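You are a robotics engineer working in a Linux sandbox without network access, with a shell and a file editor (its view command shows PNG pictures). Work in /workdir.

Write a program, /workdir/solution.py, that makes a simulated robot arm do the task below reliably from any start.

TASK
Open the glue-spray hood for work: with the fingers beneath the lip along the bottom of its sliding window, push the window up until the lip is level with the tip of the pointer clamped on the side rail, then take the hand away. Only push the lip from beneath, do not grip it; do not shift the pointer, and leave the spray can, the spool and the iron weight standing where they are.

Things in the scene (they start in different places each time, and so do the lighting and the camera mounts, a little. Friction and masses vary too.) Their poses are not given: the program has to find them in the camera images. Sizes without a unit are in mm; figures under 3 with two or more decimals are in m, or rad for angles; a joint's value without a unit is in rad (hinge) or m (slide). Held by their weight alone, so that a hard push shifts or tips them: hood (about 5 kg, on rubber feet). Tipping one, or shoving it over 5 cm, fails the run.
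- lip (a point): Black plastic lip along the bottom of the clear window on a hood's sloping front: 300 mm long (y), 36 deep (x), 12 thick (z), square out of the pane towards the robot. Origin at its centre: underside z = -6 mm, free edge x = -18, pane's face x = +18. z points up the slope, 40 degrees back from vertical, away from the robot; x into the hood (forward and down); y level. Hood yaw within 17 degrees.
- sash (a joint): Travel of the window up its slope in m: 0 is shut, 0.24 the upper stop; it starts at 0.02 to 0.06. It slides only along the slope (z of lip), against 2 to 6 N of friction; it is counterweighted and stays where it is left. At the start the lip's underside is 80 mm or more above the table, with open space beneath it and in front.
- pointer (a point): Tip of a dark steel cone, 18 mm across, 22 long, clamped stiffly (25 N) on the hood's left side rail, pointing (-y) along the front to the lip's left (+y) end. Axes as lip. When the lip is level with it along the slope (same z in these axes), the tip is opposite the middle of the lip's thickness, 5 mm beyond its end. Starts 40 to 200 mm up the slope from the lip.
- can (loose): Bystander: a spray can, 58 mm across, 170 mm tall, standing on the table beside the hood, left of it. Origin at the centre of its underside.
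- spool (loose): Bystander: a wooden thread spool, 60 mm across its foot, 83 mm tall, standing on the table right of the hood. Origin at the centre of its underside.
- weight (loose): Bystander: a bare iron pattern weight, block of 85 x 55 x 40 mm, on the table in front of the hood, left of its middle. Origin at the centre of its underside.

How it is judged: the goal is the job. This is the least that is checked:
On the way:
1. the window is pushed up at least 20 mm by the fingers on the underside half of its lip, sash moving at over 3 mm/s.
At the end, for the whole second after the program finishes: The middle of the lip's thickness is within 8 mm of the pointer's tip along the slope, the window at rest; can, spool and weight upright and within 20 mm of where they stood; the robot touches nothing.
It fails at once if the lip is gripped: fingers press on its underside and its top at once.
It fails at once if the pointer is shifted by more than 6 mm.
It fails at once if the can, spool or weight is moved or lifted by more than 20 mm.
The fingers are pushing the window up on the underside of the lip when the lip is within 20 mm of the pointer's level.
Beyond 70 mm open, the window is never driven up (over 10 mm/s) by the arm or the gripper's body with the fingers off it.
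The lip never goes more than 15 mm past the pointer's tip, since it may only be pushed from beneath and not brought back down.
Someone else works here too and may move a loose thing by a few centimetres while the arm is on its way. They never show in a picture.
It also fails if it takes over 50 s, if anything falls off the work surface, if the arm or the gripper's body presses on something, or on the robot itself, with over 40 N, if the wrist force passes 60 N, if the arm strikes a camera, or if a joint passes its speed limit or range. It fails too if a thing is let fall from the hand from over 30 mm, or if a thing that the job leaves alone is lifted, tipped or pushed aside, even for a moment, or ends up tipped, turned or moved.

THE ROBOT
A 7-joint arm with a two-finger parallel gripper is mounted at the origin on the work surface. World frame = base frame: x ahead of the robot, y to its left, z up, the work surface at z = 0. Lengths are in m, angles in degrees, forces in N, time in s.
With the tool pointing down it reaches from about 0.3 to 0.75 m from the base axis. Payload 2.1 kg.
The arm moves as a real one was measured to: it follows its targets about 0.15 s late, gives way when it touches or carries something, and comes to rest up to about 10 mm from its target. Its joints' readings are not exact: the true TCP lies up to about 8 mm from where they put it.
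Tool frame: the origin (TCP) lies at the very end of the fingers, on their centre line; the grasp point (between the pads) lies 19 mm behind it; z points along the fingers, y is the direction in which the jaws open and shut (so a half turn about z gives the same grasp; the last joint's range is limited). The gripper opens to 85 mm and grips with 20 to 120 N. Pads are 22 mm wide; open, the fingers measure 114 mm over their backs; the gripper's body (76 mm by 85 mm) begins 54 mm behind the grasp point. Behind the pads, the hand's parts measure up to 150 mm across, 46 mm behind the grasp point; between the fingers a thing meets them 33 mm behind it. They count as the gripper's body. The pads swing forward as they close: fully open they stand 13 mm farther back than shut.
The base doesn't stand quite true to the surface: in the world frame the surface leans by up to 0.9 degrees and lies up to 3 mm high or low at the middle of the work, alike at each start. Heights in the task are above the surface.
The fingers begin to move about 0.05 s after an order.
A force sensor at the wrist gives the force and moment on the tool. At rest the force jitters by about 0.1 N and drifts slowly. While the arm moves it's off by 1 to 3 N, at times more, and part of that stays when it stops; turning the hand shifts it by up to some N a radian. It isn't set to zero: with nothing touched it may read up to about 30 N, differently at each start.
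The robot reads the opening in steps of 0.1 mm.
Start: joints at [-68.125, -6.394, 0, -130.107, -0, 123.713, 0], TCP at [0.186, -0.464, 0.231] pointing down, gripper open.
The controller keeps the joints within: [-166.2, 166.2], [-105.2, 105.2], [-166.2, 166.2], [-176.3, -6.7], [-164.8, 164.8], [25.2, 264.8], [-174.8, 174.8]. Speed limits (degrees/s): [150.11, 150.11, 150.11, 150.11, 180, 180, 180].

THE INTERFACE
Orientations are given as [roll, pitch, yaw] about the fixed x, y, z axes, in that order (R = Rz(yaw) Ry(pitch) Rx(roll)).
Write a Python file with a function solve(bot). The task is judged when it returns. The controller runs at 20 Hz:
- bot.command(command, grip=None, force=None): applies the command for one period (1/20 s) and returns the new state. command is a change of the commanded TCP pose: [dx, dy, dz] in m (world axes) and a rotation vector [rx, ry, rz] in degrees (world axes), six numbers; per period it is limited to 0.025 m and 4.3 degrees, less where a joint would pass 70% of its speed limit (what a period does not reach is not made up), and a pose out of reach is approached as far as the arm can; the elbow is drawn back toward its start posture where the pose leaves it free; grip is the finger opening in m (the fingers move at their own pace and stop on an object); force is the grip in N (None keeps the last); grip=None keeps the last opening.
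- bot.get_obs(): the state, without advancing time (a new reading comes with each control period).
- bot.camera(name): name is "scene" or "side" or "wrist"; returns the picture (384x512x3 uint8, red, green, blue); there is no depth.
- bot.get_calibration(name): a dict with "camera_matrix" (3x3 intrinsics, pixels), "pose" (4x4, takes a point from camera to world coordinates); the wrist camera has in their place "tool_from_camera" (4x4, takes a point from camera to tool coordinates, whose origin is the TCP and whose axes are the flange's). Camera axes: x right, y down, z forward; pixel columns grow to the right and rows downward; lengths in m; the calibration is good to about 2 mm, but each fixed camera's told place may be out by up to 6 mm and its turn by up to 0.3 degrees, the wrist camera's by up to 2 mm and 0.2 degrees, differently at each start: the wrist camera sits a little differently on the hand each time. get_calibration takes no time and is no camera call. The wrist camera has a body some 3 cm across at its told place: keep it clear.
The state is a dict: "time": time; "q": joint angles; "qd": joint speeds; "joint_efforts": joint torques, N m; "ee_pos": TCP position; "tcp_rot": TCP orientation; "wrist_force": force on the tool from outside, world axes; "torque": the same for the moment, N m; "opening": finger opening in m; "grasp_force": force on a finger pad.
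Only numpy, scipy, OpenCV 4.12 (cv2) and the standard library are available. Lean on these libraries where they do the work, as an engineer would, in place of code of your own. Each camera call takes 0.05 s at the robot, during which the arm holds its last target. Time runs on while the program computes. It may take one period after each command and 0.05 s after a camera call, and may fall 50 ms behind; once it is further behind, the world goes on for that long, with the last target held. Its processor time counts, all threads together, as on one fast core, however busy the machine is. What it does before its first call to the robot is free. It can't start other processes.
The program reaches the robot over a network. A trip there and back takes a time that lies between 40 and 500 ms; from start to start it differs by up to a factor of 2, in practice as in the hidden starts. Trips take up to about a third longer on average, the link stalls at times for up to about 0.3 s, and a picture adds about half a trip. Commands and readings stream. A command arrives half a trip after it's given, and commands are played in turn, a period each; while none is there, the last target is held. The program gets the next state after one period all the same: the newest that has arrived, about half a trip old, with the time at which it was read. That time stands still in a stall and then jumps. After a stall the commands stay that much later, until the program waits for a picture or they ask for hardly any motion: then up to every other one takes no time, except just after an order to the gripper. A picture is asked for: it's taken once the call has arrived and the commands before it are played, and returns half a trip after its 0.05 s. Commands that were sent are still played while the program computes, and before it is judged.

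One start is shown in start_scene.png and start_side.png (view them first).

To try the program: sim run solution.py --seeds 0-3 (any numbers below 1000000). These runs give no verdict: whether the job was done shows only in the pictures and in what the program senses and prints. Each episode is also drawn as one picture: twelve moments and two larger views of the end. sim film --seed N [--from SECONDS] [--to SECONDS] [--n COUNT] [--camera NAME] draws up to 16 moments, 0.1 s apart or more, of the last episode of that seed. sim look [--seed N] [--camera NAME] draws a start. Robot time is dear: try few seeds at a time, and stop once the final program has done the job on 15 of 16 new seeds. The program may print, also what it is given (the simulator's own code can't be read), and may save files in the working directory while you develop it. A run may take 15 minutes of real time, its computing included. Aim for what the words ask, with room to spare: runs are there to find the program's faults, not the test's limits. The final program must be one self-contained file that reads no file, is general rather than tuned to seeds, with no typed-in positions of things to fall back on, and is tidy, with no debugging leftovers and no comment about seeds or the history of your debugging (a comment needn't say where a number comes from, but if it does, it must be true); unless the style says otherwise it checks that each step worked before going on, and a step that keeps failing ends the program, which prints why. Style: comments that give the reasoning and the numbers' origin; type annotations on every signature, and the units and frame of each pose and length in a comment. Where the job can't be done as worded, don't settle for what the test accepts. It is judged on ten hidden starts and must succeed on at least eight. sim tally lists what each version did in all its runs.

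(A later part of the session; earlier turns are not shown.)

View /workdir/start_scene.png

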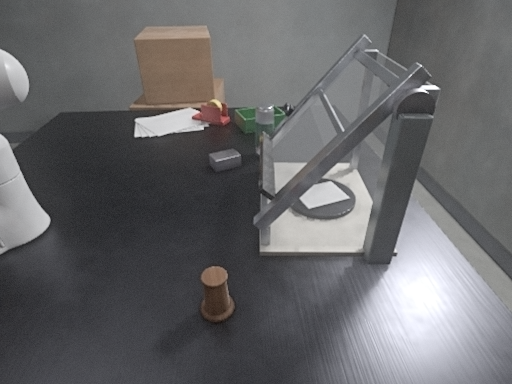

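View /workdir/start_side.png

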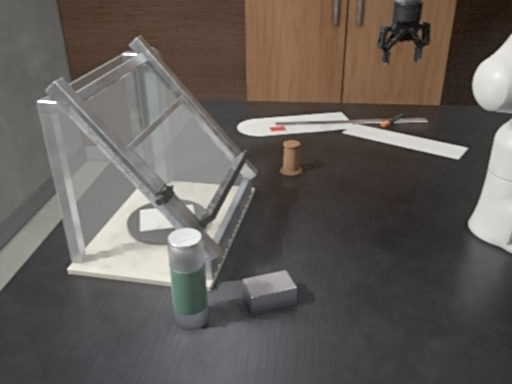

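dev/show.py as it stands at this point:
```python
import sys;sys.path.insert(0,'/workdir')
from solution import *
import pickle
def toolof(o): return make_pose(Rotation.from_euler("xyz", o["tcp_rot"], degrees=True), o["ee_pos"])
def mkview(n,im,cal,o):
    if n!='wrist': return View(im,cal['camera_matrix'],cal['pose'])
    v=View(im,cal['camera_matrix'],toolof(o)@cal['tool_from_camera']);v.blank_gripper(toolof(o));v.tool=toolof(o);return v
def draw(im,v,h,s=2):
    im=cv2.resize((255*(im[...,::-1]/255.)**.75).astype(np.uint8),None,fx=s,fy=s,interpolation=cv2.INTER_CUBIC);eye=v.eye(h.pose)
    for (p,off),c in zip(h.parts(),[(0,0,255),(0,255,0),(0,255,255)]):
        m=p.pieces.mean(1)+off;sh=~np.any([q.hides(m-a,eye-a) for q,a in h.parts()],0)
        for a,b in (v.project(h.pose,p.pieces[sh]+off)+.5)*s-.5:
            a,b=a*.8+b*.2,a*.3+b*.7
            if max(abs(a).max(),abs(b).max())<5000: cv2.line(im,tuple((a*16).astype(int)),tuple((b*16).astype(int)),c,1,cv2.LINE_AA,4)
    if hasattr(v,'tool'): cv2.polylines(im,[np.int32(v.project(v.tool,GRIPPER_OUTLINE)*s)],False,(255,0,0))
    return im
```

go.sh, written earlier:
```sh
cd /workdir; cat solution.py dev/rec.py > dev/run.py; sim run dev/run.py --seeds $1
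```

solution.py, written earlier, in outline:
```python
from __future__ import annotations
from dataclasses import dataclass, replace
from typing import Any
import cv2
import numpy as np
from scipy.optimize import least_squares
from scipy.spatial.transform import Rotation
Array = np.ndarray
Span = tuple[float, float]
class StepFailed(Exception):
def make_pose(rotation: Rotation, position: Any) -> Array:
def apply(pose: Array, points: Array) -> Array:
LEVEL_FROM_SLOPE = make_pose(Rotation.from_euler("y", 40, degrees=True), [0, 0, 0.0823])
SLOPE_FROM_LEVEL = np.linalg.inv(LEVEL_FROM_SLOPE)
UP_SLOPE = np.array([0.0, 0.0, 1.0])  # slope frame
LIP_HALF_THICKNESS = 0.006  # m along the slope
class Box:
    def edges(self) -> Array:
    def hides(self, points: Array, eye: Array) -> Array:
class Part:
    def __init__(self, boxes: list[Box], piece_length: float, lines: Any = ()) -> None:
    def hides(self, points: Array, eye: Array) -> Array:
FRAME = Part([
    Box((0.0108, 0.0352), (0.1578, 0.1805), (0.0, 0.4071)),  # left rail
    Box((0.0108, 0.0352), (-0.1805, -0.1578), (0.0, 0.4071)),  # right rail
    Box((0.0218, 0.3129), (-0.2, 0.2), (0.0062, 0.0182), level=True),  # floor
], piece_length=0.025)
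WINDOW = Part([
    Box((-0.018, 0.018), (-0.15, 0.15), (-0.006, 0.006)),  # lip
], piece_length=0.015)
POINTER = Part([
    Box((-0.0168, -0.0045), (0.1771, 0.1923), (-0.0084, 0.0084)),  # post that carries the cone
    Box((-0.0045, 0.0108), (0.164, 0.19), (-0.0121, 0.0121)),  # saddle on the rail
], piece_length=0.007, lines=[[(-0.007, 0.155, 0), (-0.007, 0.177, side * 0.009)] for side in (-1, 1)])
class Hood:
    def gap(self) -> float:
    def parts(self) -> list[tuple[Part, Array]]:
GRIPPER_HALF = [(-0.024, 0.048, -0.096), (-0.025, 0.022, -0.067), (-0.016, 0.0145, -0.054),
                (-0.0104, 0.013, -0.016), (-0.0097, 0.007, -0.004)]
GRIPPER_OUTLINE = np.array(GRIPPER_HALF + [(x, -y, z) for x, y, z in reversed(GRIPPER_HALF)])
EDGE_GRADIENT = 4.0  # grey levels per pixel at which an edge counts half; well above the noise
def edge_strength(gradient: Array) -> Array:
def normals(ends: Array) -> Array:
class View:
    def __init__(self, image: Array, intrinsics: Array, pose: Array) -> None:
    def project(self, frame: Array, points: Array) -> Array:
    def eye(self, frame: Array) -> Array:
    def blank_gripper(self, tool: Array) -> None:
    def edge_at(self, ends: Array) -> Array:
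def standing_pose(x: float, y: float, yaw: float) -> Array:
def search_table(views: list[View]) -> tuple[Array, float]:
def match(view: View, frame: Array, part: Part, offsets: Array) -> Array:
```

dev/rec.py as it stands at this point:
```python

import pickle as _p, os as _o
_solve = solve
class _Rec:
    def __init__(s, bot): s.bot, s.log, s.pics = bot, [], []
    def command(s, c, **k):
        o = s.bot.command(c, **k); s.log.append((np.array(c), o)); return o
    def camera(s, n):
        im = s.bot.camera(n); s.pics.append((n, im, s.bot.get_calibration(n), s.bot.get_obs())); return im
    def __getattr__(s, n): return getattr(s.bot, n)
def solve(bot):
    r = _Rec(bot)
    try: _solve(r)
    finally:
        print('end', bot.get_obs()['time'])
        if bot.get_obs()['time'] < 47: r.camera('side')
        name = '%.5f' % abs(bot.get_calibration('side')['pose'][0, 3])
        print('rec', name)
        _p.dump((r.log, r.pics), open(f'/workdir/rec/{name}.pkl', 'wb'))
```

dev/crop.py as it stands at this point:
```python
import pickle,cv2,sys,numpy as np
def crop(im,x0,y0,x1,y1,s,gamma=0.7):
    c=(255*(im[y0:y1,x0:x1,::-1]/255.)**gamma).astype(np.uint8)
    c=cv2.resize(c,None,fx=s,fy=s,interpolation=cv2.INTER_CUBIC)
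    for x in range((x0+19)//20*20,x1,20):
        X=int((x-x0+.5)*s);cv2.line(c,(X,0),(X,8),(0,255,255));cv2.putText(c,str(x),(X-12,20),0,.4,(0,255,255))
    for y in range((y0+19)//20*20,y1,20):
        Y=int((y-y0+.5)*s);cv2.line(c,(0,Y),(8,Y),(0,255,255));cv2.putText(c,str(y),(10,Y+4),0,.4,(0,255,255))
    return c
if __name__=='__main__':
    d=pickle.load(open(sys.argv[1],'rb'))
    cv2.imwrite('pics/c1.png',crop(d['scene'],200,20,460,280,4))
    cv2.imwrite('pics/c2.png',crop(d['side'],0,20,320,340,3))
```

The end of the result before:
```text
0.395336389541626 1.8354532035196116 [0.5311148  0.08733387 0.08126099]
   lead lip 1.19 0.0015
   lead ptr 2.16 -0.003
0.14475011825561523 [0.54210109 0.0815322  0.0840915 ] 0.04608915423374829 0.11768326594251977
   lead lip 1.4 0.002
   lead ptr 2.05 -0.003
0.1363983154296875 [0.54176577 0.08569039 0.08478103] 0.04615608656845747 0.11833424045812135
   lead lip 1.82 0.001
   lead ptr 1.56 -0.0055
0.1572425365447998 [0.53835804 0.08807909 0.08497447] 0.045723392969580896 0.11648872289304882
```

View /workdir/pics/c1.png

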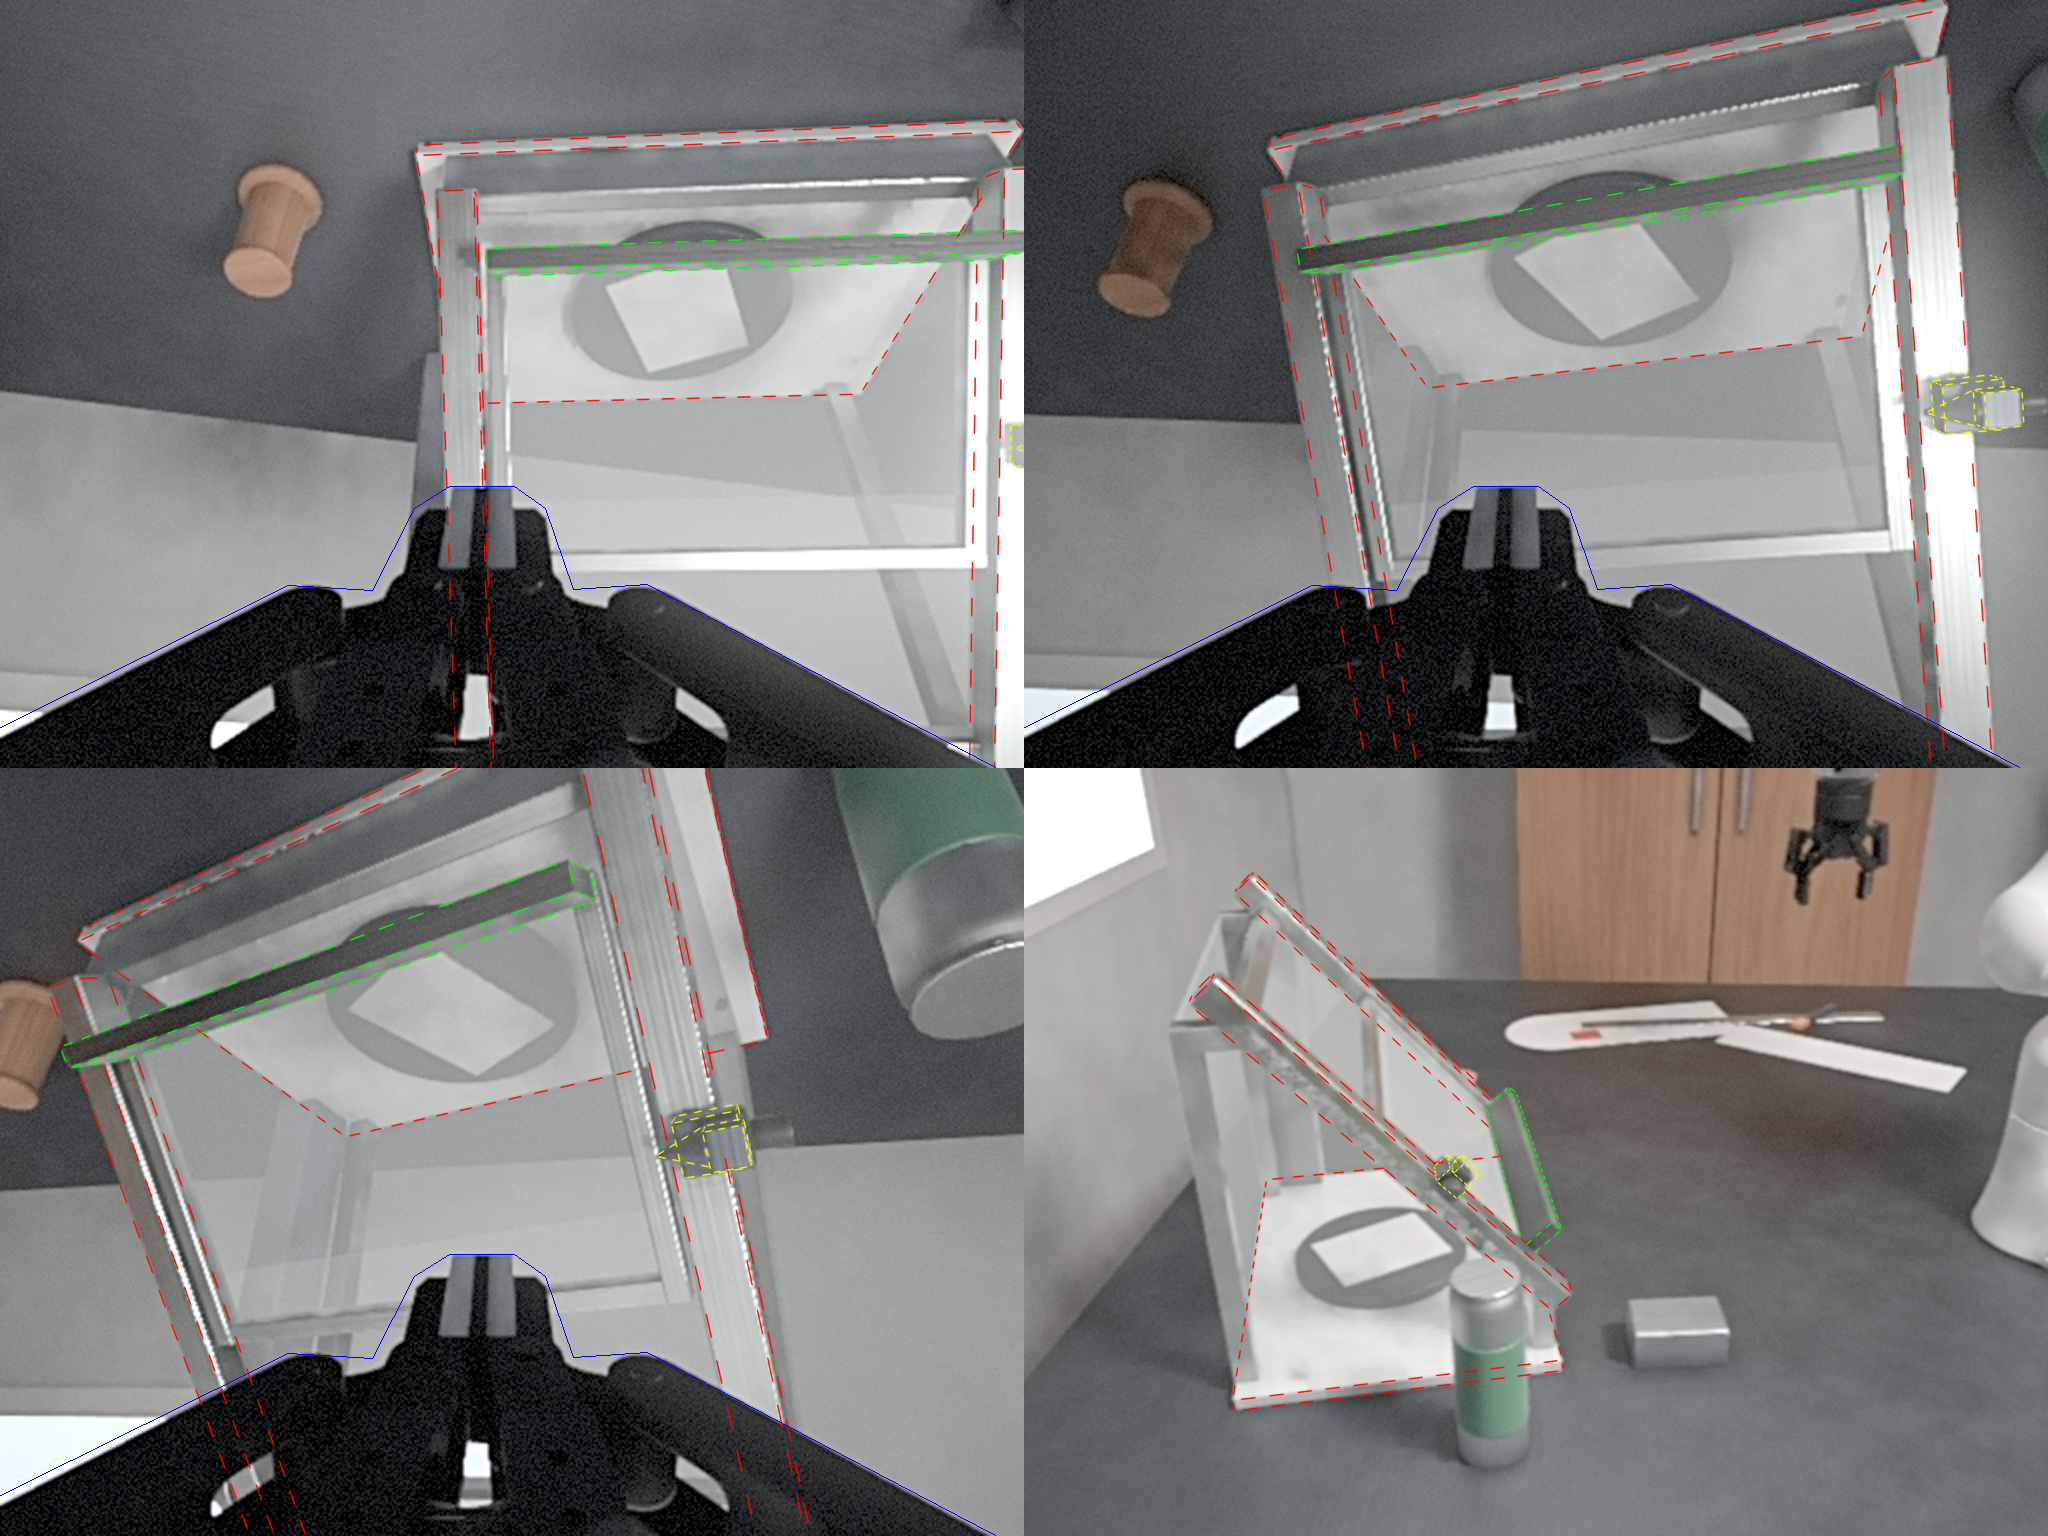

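```bash
cd /workdir; sh dev/go.sh 1
```

```text
seed 1: ran (18.42 s, 0.45 s of it while the program computed)
  peaks (forces smoothed over 0.04 s; joint_speed as a share of its limit): {'wrist_N': 4.95, 'joint_speed': 0.56}
  printed:
       lead lip 1.57 0.002
       lead ptr 1.75 -0.003
    survey [0.541 0.085 0.083] 0.0464 0.1654 4.675
       lead lip 2.45 0.0
       entry [ 0.00557435 -0.00712155 -0.00108485]
       lead lip 7.89 0.0
       under [-1.53640002e-03  3.42629931e-04 -4.32377819e-05]
       lead lip 6.4 0.0025
       lead ptr 2.57 -0.006
       gap 0.0076 [ 0.0041  0.0803 -0.0189] 12.6083
       lead lip 6.97 0.002
       lead ptr 2.24 -0.0015
       gap 0.0001 [ 0.004   0.0802 -0.019 ] 14.3167
       lead lip 2.0 -0.0095
       lead ptr 2.35 0.0035
    Done: the lip is 3.9 mm below the pointer.
    end 16.8833
    rec 0.42907
seed 1 drawn, picture: /workdir/pics/film_15_1.png
1 run
```

```bash
cd /workdir; cat > dev/replay.py <<'E'
from show import *
import solution as S
def replay(name):
    """re-measure all recorded pictures with the current code"""
    log,pics=pickle.load(open(f'/workdir/rec/{name}.pkl','rb'))
    V=[mkview(*p) for p in pics];p,l=search_table(V[:2]);h=refine(V[:2],Hood(p,0,0),(5,3,2),(FRAME,));h0=h
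    out=[];W=[i for i,p in enumerate(pics) if p[0]=='wrist']
    for i in W:
        v=V[i];t=apply(np.linalg.inv(h.pose),v.tool[:3,3])
        try:
            if i==W[0]: h=measure_front(v,h,LIP_SPAN,GAP_SPAN);kind='A'
            elif t[0]<-.08: h=measure_front(v,h,around(h.lip,.015),around(h.gap,.015));kind='Z'
            elif t[2]+TOUCH_DROP<h.lip-.005: h=measure_close(v,h,False);kind='B'
            else: h=measure_close(v,replace(h,lip=t[2]+TOUCH_DROP),True);kind='C'
        except StepFailed as e: print(e);kind='F'
        out.append((kind,pics[i][1],v,h))
    return out,h0,log,pics,V
if __name__=='__main__':
    out,h0,log,pics,V=replay(sys.argv[1])
    ims=[draw(im,v,h) for k,im,v,h in out][-6:]
    for k,im,v,h in out: print(k,h.pose[:3,3].round(4),round(h.lip,4),round(h.gap,4))
    while len(ims)%2: ims.append(ims[0]*0)
    cv2.imwrite('pics/c1.png',np.vstack([np.hstack(ims[i:i+2]) for i in range(0,len(ims),2)]))
    if len(sys.argv)>2:
        c=np.zeros(3);H=out[0][3].pose
        for i,(cmd,o) in enumerate(log):
            c+=cmd[:3]
            if i%4==0: print(round(o['time'],2),(apply(np.linalg.inv(H),log[0][1]['ee_pos']+c)*1000).round(),(apply(np.linalg.inv(H),o['ee_pos'])*1000).round(1),o['q'].round(),(o['wrist_force']@H[:3,:3]).round(1))
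E
python3 dev/replay.py 0.42907 v
```

View /workdir/pics/c1.png

View /workdir/pics/film_15_1.png

```text
   lead lip 1.57 0.002
   lead ptr 1.75 -0.003
   lead lip 2.45 0.0
   lead lip 7.89 0.0
   lead lip 6.4 0.0025
   lead ptr 2.57 -0.006
   lead lip 6.97 0.002
   lead ptr 2.24 -0.0015
   lead lip 2.0 -0.0095
   lead ptr 2.35 0.0035
A [0.5411 0.0854 0.0826] 0.0464 0.119
B [0.5394 0.0911 0.0816] 0.0479 0.119
B [0.5395 0.0907 0.0808] 0.0485 0.119
C [0.5391 0.0912 0.0814] 0.1559 0.0076
C [0.5393 0.0913 0.0815] 0.1638 0.0001
Z [0.5476 0.0873 0.0895] 0.1527 0.0039
0.61 [-470. -439. -187.] [-470.4 -439.5 -187.6] [ -68.   -6.   -0. -130.   -0.  124.    0.] [ 1.5 -7.  -3. ]
0.81 [-466. -432. -180.] [-470.4 -439.4 -187.6] [ -68.   -6.    0. -130.    0.  124.   -0.] [ 1.4 -6.9 -2.8]
1.01 [-456. -416. -163.] [-467.1 -438.3 -185.4] [ -68.   -6.    0. -130.   -0.  124.   -0.] [ 0.7 -7.5 -3.3]
1.21 [-443. -392. -139.] [-456.7 -428.4 -172.5] [ -67.   -8.    1. -132.    0.  124.   -0.] [ 2.2 -7.4 -3.8]
1.41 [-425. -363. -108.] [-443.6 -407.5 -147.5] [ -65.  -12.    2. -135.    2.  124.   -1.] [ 2.1 -7.2 -2.6]
1.61 [-405. -328.  -72.] [-426.7 -378.9 -116.5] [ -62.  -18.    3. -138.    4.  124.   -3.] [ 1.8 -5.  -3.9]
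1.8 [-382. -290.  -32.] [-408.  -348.   -83.6] [ -58.  -23.    5. -142.    6.  124.   -5.] [ 0.3 -5.9 -2.3]
2.01 [-358. -249.   11.] [-384.3 -309.   -42.2] [ -53.  -29.    6. -145.    9.  124.   -6.] [ 1.8 -6.9 -2.9]
2.21 [-333. -207.   55.] [-360.7 -267.1    0.7] [ -48.  -34.    8. -147.   12.  123.   -7.] [ 3.  -5.2 -2.2]
2.41 [-303. -155.   82.] [-337.3 -222.1   43.6] [ -41.  -38.   10. -147.   14.  123.   -7.] [ 1.  -7.3 -1.2]
2.61 [-274. -104.  106.] [-311.2 -169.8   75.3] [ -35.  -40.   12. -148.   17.  124.   -7.] [ 0.4 -5.9 -0.8]
2.81 [-247.  -55.  128.] [-280.8 -116.3   96.2] [ -28.  -41.   15. -150.   19.  128.   -7.] [ 0.7 -5.9 -1.8]
3.01 [-222.  -12.  147.] [-255.6  -66.7  117.4] [ -21.  -41.   17. -151.   20.  133.   -7.] [ 1.1 -5.2 -3. ]
3.21 [-201.   26.  164.] [-235.2  -22.1  136.9] [ -16.  -40.   19. -152.   20.  138.   -7.] [ 2.8 -5.7 -2.8]
3.4 [-184.   55.  178.] [-214.2   14.7  150.7] [ -11.  -37.   21. -151.   20.  143.   -8.] [ 1.6 -5.8 -2.3]
3.61 [-172.   76.  187.] [-194.5   48.5  166.4] [  -8.  -34.   22. -150.   20.  147.   -8.] [ 2.2 -5.1 -3.1]
3.81 [-167.   85.  191.] [-180.5   70.8  177.2] [  -5.  -30.   22. -148.   19.  150.   -8.] [ 1.4 -5.3 -2.1]
3.99 [-167.   85.  191.] [-172.2   82.5  182.7] [  -4.  -28.   22. -147.   18.  152.   -8.] [ 1.  -4.7 -2.7]
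4.21 [-167.   85.  191.] [-169.5   84.5  184.6] [  -3.  -28.   21. -147.   17.  152.   -8.] [ 1.3 -5.4 -2.4]
4.72 [-166.   85.  191.] [-170.2   84.   185.2] [  -0.  -27.   19. -147.   14.  152.   -8.] [ 1.2 -5.2 -2.4]
4.92 [-158.   85.  185.] [-170.    84.1  185.4] [  -0.  -27.   18. -147.   14.  152.   -8.] [ 1.  -5.1 -2.6]
5.12 [-141.   84.  172.] [-164.5   83.6  183.2] [   1.  -26.   18. -148.   14.  155.   -7.] [ 0.6 -5.5 -1.2]
5.33 [-117.   84.  154.] [-147.7   82.   169. ] [   2.  -24.   17. -151.   14.  163.   -7.] [-0.1 -5.2 -2.2]
5.53 [-90.  83. 134.] [-126.1   80.7  150.7] [   5.  -20.   16. -156.   14.  176.   -7.] [ 0.6 -5.4 -1.4]
5.72 [-61.  82. 112.] [-102.6   78.8  130.4] [   9.  -13.   12. -160.   13.  192.   -7.] [ 0.7 -4.8 -2.9]
5.92 [-46.  81.  84.] [-76.1  77.3 108.6] [  12.   -3.    9. -161.   10.  209.   -5.] [ 0.6 -4.6 -3.6]
6.12 [-43.  81.  55.] [-52.1  77.1  79.8] [  13.    9.    8. -161.    8.  225.   -4.] [ 1.3 -4.7 -3.3]
6.33 [-40.  81.  33.] [-41.5  77.6  52.6] [  14.   16.    7. -161.    8.  233.   -3.] [ 0.9 -5.1 -3.6]
6.52 [-39.  81.  23.] [-39.8  77.9  33.2] [  14.   19.    7. -162.    8.  238.   -3.] [ 0.4 -5.4 -3. ]
6.72 [-39.  81.  23.] [-38.2  77.9  19.3] [  15.   22.    6. -162.    7.  241.   -2.] [-0.1 -5.7 -3.2]
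6.91 [-39.  81.  23.] [-37.6  77.7  15.9] [  15.   23.    6. -162.    7.  242.   -2.] [ 0.6 -5.1 -3. ]
7.33 [-38.  81.  23.] [-37.7  77.8  16.2] [  16.   23.    5. -162.    7.  242.   -2.] [ 0.6 -5.2 -2.6]
7.53 [-29.  83.  23.] [-37.7  77.9  16.2] [  16.   23.    4. -162.    7.  242.   -2.] [ 0.5 -5.1 -2.7]
7.72 [-14.  86.  23.] [-35.4  79.4  18.1] [  16.   23.    4. -162.    6.  242.   -1.] [-0.1 -5.4 -2.5]
7.92 [-2. 89. 24.] [-23.1  82.2  18.9] [  16.   25.    4. -160.    5.  242.   -1.] [-0.3 -5.5 -2.5]
8.11 [-0. 89. 24.] [-8.6 84.5 17.4] [  16.   28.    3. -157.    4.  242.    0.] [ 0.7 -5.  -2.6]
8.32 [-0. 89. 24.] [-0.8 85.2 17.1] [  16.   30.    3. -156.    3.  243.    0.] [ 0.5 -5.1 -2.9]
8.52 [-0. 89. 24.] [-0.7 85.6 17.6] [  17.   30.    3. -156.    3.  243.    1.] [ 0.2 -5.2 -2.8]
8.92 [-0. 89. 26.] [-0.8 85.7 17.6] [  17.   30.    2. -156.    3.  243.    1.] [ 0.3 -5.1 -2.8]
9.12 [-0. 89. 31.] [-0.5 85.6 18.4] [  17.   30.    2. -156.    3.  243.    1.] [ 0.2 -5.3 -2.8]
9.32 [-0. 89. 39.] [ 0.6 85.6 22.3] [  17.   30.    2. -155.    3.  243.    1.] [ 0.6 -5.1 -3. ]
9.52 [-0. 89. 50.] [ 2.3 85.5 29. ] [  17.   30.    2. -155.    3.  243.    1.] [-2.2 -5.1 -4.5]
9.72 [ 0. 89. 62.] [ 2.3 85.5 33.7] [  18.   29.    2. -154.    3.  242.    1.] [-1.3 -5.4 -6.8]
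9.92 [ 0. 89. 75.] [ 2.3 85.6 46. ] [  18.   28.    1. -154.    3.  241.    1.] [-1.5 -4.9 -6.6]
10.12 [ 0. 89. 88.] [ 2.2 85.6 60.9] [  18.   26.    1. -153.    2.  238.    1.] [-1.4 -5.2 -5.9]
10.32 [  0.  88. 102.] [ 2.2 85.6 74.3] [  18.   24.    1. -153.    2.  236.    1.] [-1.7 -5.7 -6. ]
10.52 [  0.  88. 114.] [ 2.2 85.7 87.4] [  18.   23.    1. -152.    2.  233.    1.] [-1.7 -5.8 -6.6]
10.71 [  0.  88. 126.] [  2.1  85.7 100.1] [  18.   21.    1. -151.    2.  231.    1.] [-2.5 -5.4 -6.1]
10.93 [  1.  88. 135.] [  2.1  85.7 113. ] [  18.   20.    1. -150.    2.  229.    1.] [-2.1 -5.2 -6.1]
11.12 [  1.  88. 142.] [  2.1  85.8 123. ] [  18.   19.    1. -149.    2.  227.    1.] [-2.1 -5.1 -6.3]
11.32 [  1.  88. 145.] [  2.   85.8 130.6] [  18.   18.    1. -149.    2.  226.    1.] [-2.3 -4.9 -6.1]
11.53 [  1.  88. 146.] [  2.   85.8 135.1] [  18.   18.    1. -148.    2.  225.    1.] [-2.3 -5.6 -6.2]
11.72 [  1.  88. 146.] [  2.   85.8 136.2] [  18.   18.    1. -148.    2.  225.    1.] [-2.3 -5.4 -5.9]
11.93 [  1.  88. 146.] [  2.   85.8 136.2] [  18.   18.    1. -148.    2.  225.    1.] [-2.2 -5.4 -6. ]
12.12 [  1.  88. 146.] [  2.   85.8 136.2] [  18.   18.    1. -148.    2.  225.    1.] [-2.1 -5.5 -6. ]
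12.32 [  1.  88. 146.] [  2.1  85.8 136.2] [  18.   18.    1. -148.    2.  225.    1.] [-2.2 -5.4 -5.9]
12.72 [  1.  88. 147.] [  2.   85.8 136.2] [  18.   18.    1. -148.    2.  225.    1.] [-2.3 -5.4 -6. ]
12.92 [  1.  88. 151.] [  2.1  85.8 136.4] [  18.   18.    1. -148.    2.  225.    1.] [-2.9 -5.4 -6.2]
13.12 [  1.  88. 153.] [  2.1  85.8 139.4] [  18.   17.    1. -148.    2.  224.    1.] [-3.  -5.2 -6.2]
13.32 [  1.  88. 153.] [  2.   85.8 143.6] [  18.   17.    1. -148.    2.  224.    1.] [-2.2 -5.3 -5.7]
13.52 [  1.  88. 153.] [  2.   85.8 144.1] [  18.   17.    1. -148.    2.  224.    1.] [-2.4 -5.4 -5.8]
13.71 [  1.  88. 153.] [  2.   85.8 144.1] [  18.   17.    1. -148.    2.  224.    1.] [-2.4 -5.5 -5.9]
13.92 [  1.  88. 153.] [  2.   85.8 144.1] [  18.   17.    1. -148.    2.  224.    1.] [-2.4 -5.4 -5.8]
14.12 [  1.  88. 153.] [  2.   85.8 144.1] [  18.   17.    1. -148.    2.  224.    1.] [-2.3 -5.5 -5.9]
14.52 [ -3.  88. 147.] [  2.   85.7 144.1] [  18.   17.    1. -148.    2.  224.    1.] [-2.4 -5.5 -5.9]
14.72 [-17.  87. 142.] [  2.1  85.8 143.9] [  18.   17.    1. -148.    2.  223.    1.] [-0.2 -5.4 -3.6]
14.92 [-34.  87. 142.] [ -3.   85.6 143.8] [  18.   16.    1. -148.    2.  223.    1.] [ 1.3 -5.  -3. ]
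15.12 [-45.  87. 142.] [-19.8  85.3 143.9] [  18.   12.    1. -151.    2.  222.    1.] [ 0.6 -5.2 -3.3]
15.32 [-53.  87. 147.] [-36.1  85.2 144.8] [  18.    9.    1. -154.    2.  221.    1.] [ 0.5 -4.9 -3.1]
15.52 [-78.  86. 162.] [-41.6  85.2 144. ] [  18.    7.    1. -154.    2.  219.    1.] [ 1.  -5.  -3.5]
15.72 [-110.   85.  181.] [-54.3  86.1 159.1] [  18.    0.    1. -154.    2.  207.    1.] [ 2.2 -4.7 -3.2]
15.91 [-136.   84.  196.] [-83.1  86.5 179.6] [  18.   -9.    1. -152.    2.  191.    1.] [ 1.4 -5.5 -3.1]
16.11 [-143.   84.  200.] [-119.5   85.   198.1] [  17.  -17.    1. -148.    2.  171.    1.] [ 0.1 -5.9 -3. ]
16.32 [-143.   84.  200.] [-143.1   84.9  205.1] [  17.  -21.    1. -145.    2.  160.    1.] [ 0.3 -5.  -0.9]
16.5 [-143.   84.  200.] [-143.5   84.9  200.9] [  17.  -21.    1. -145.    2.  158.    1.] [ 1.2 -5.2 -2.5]
```

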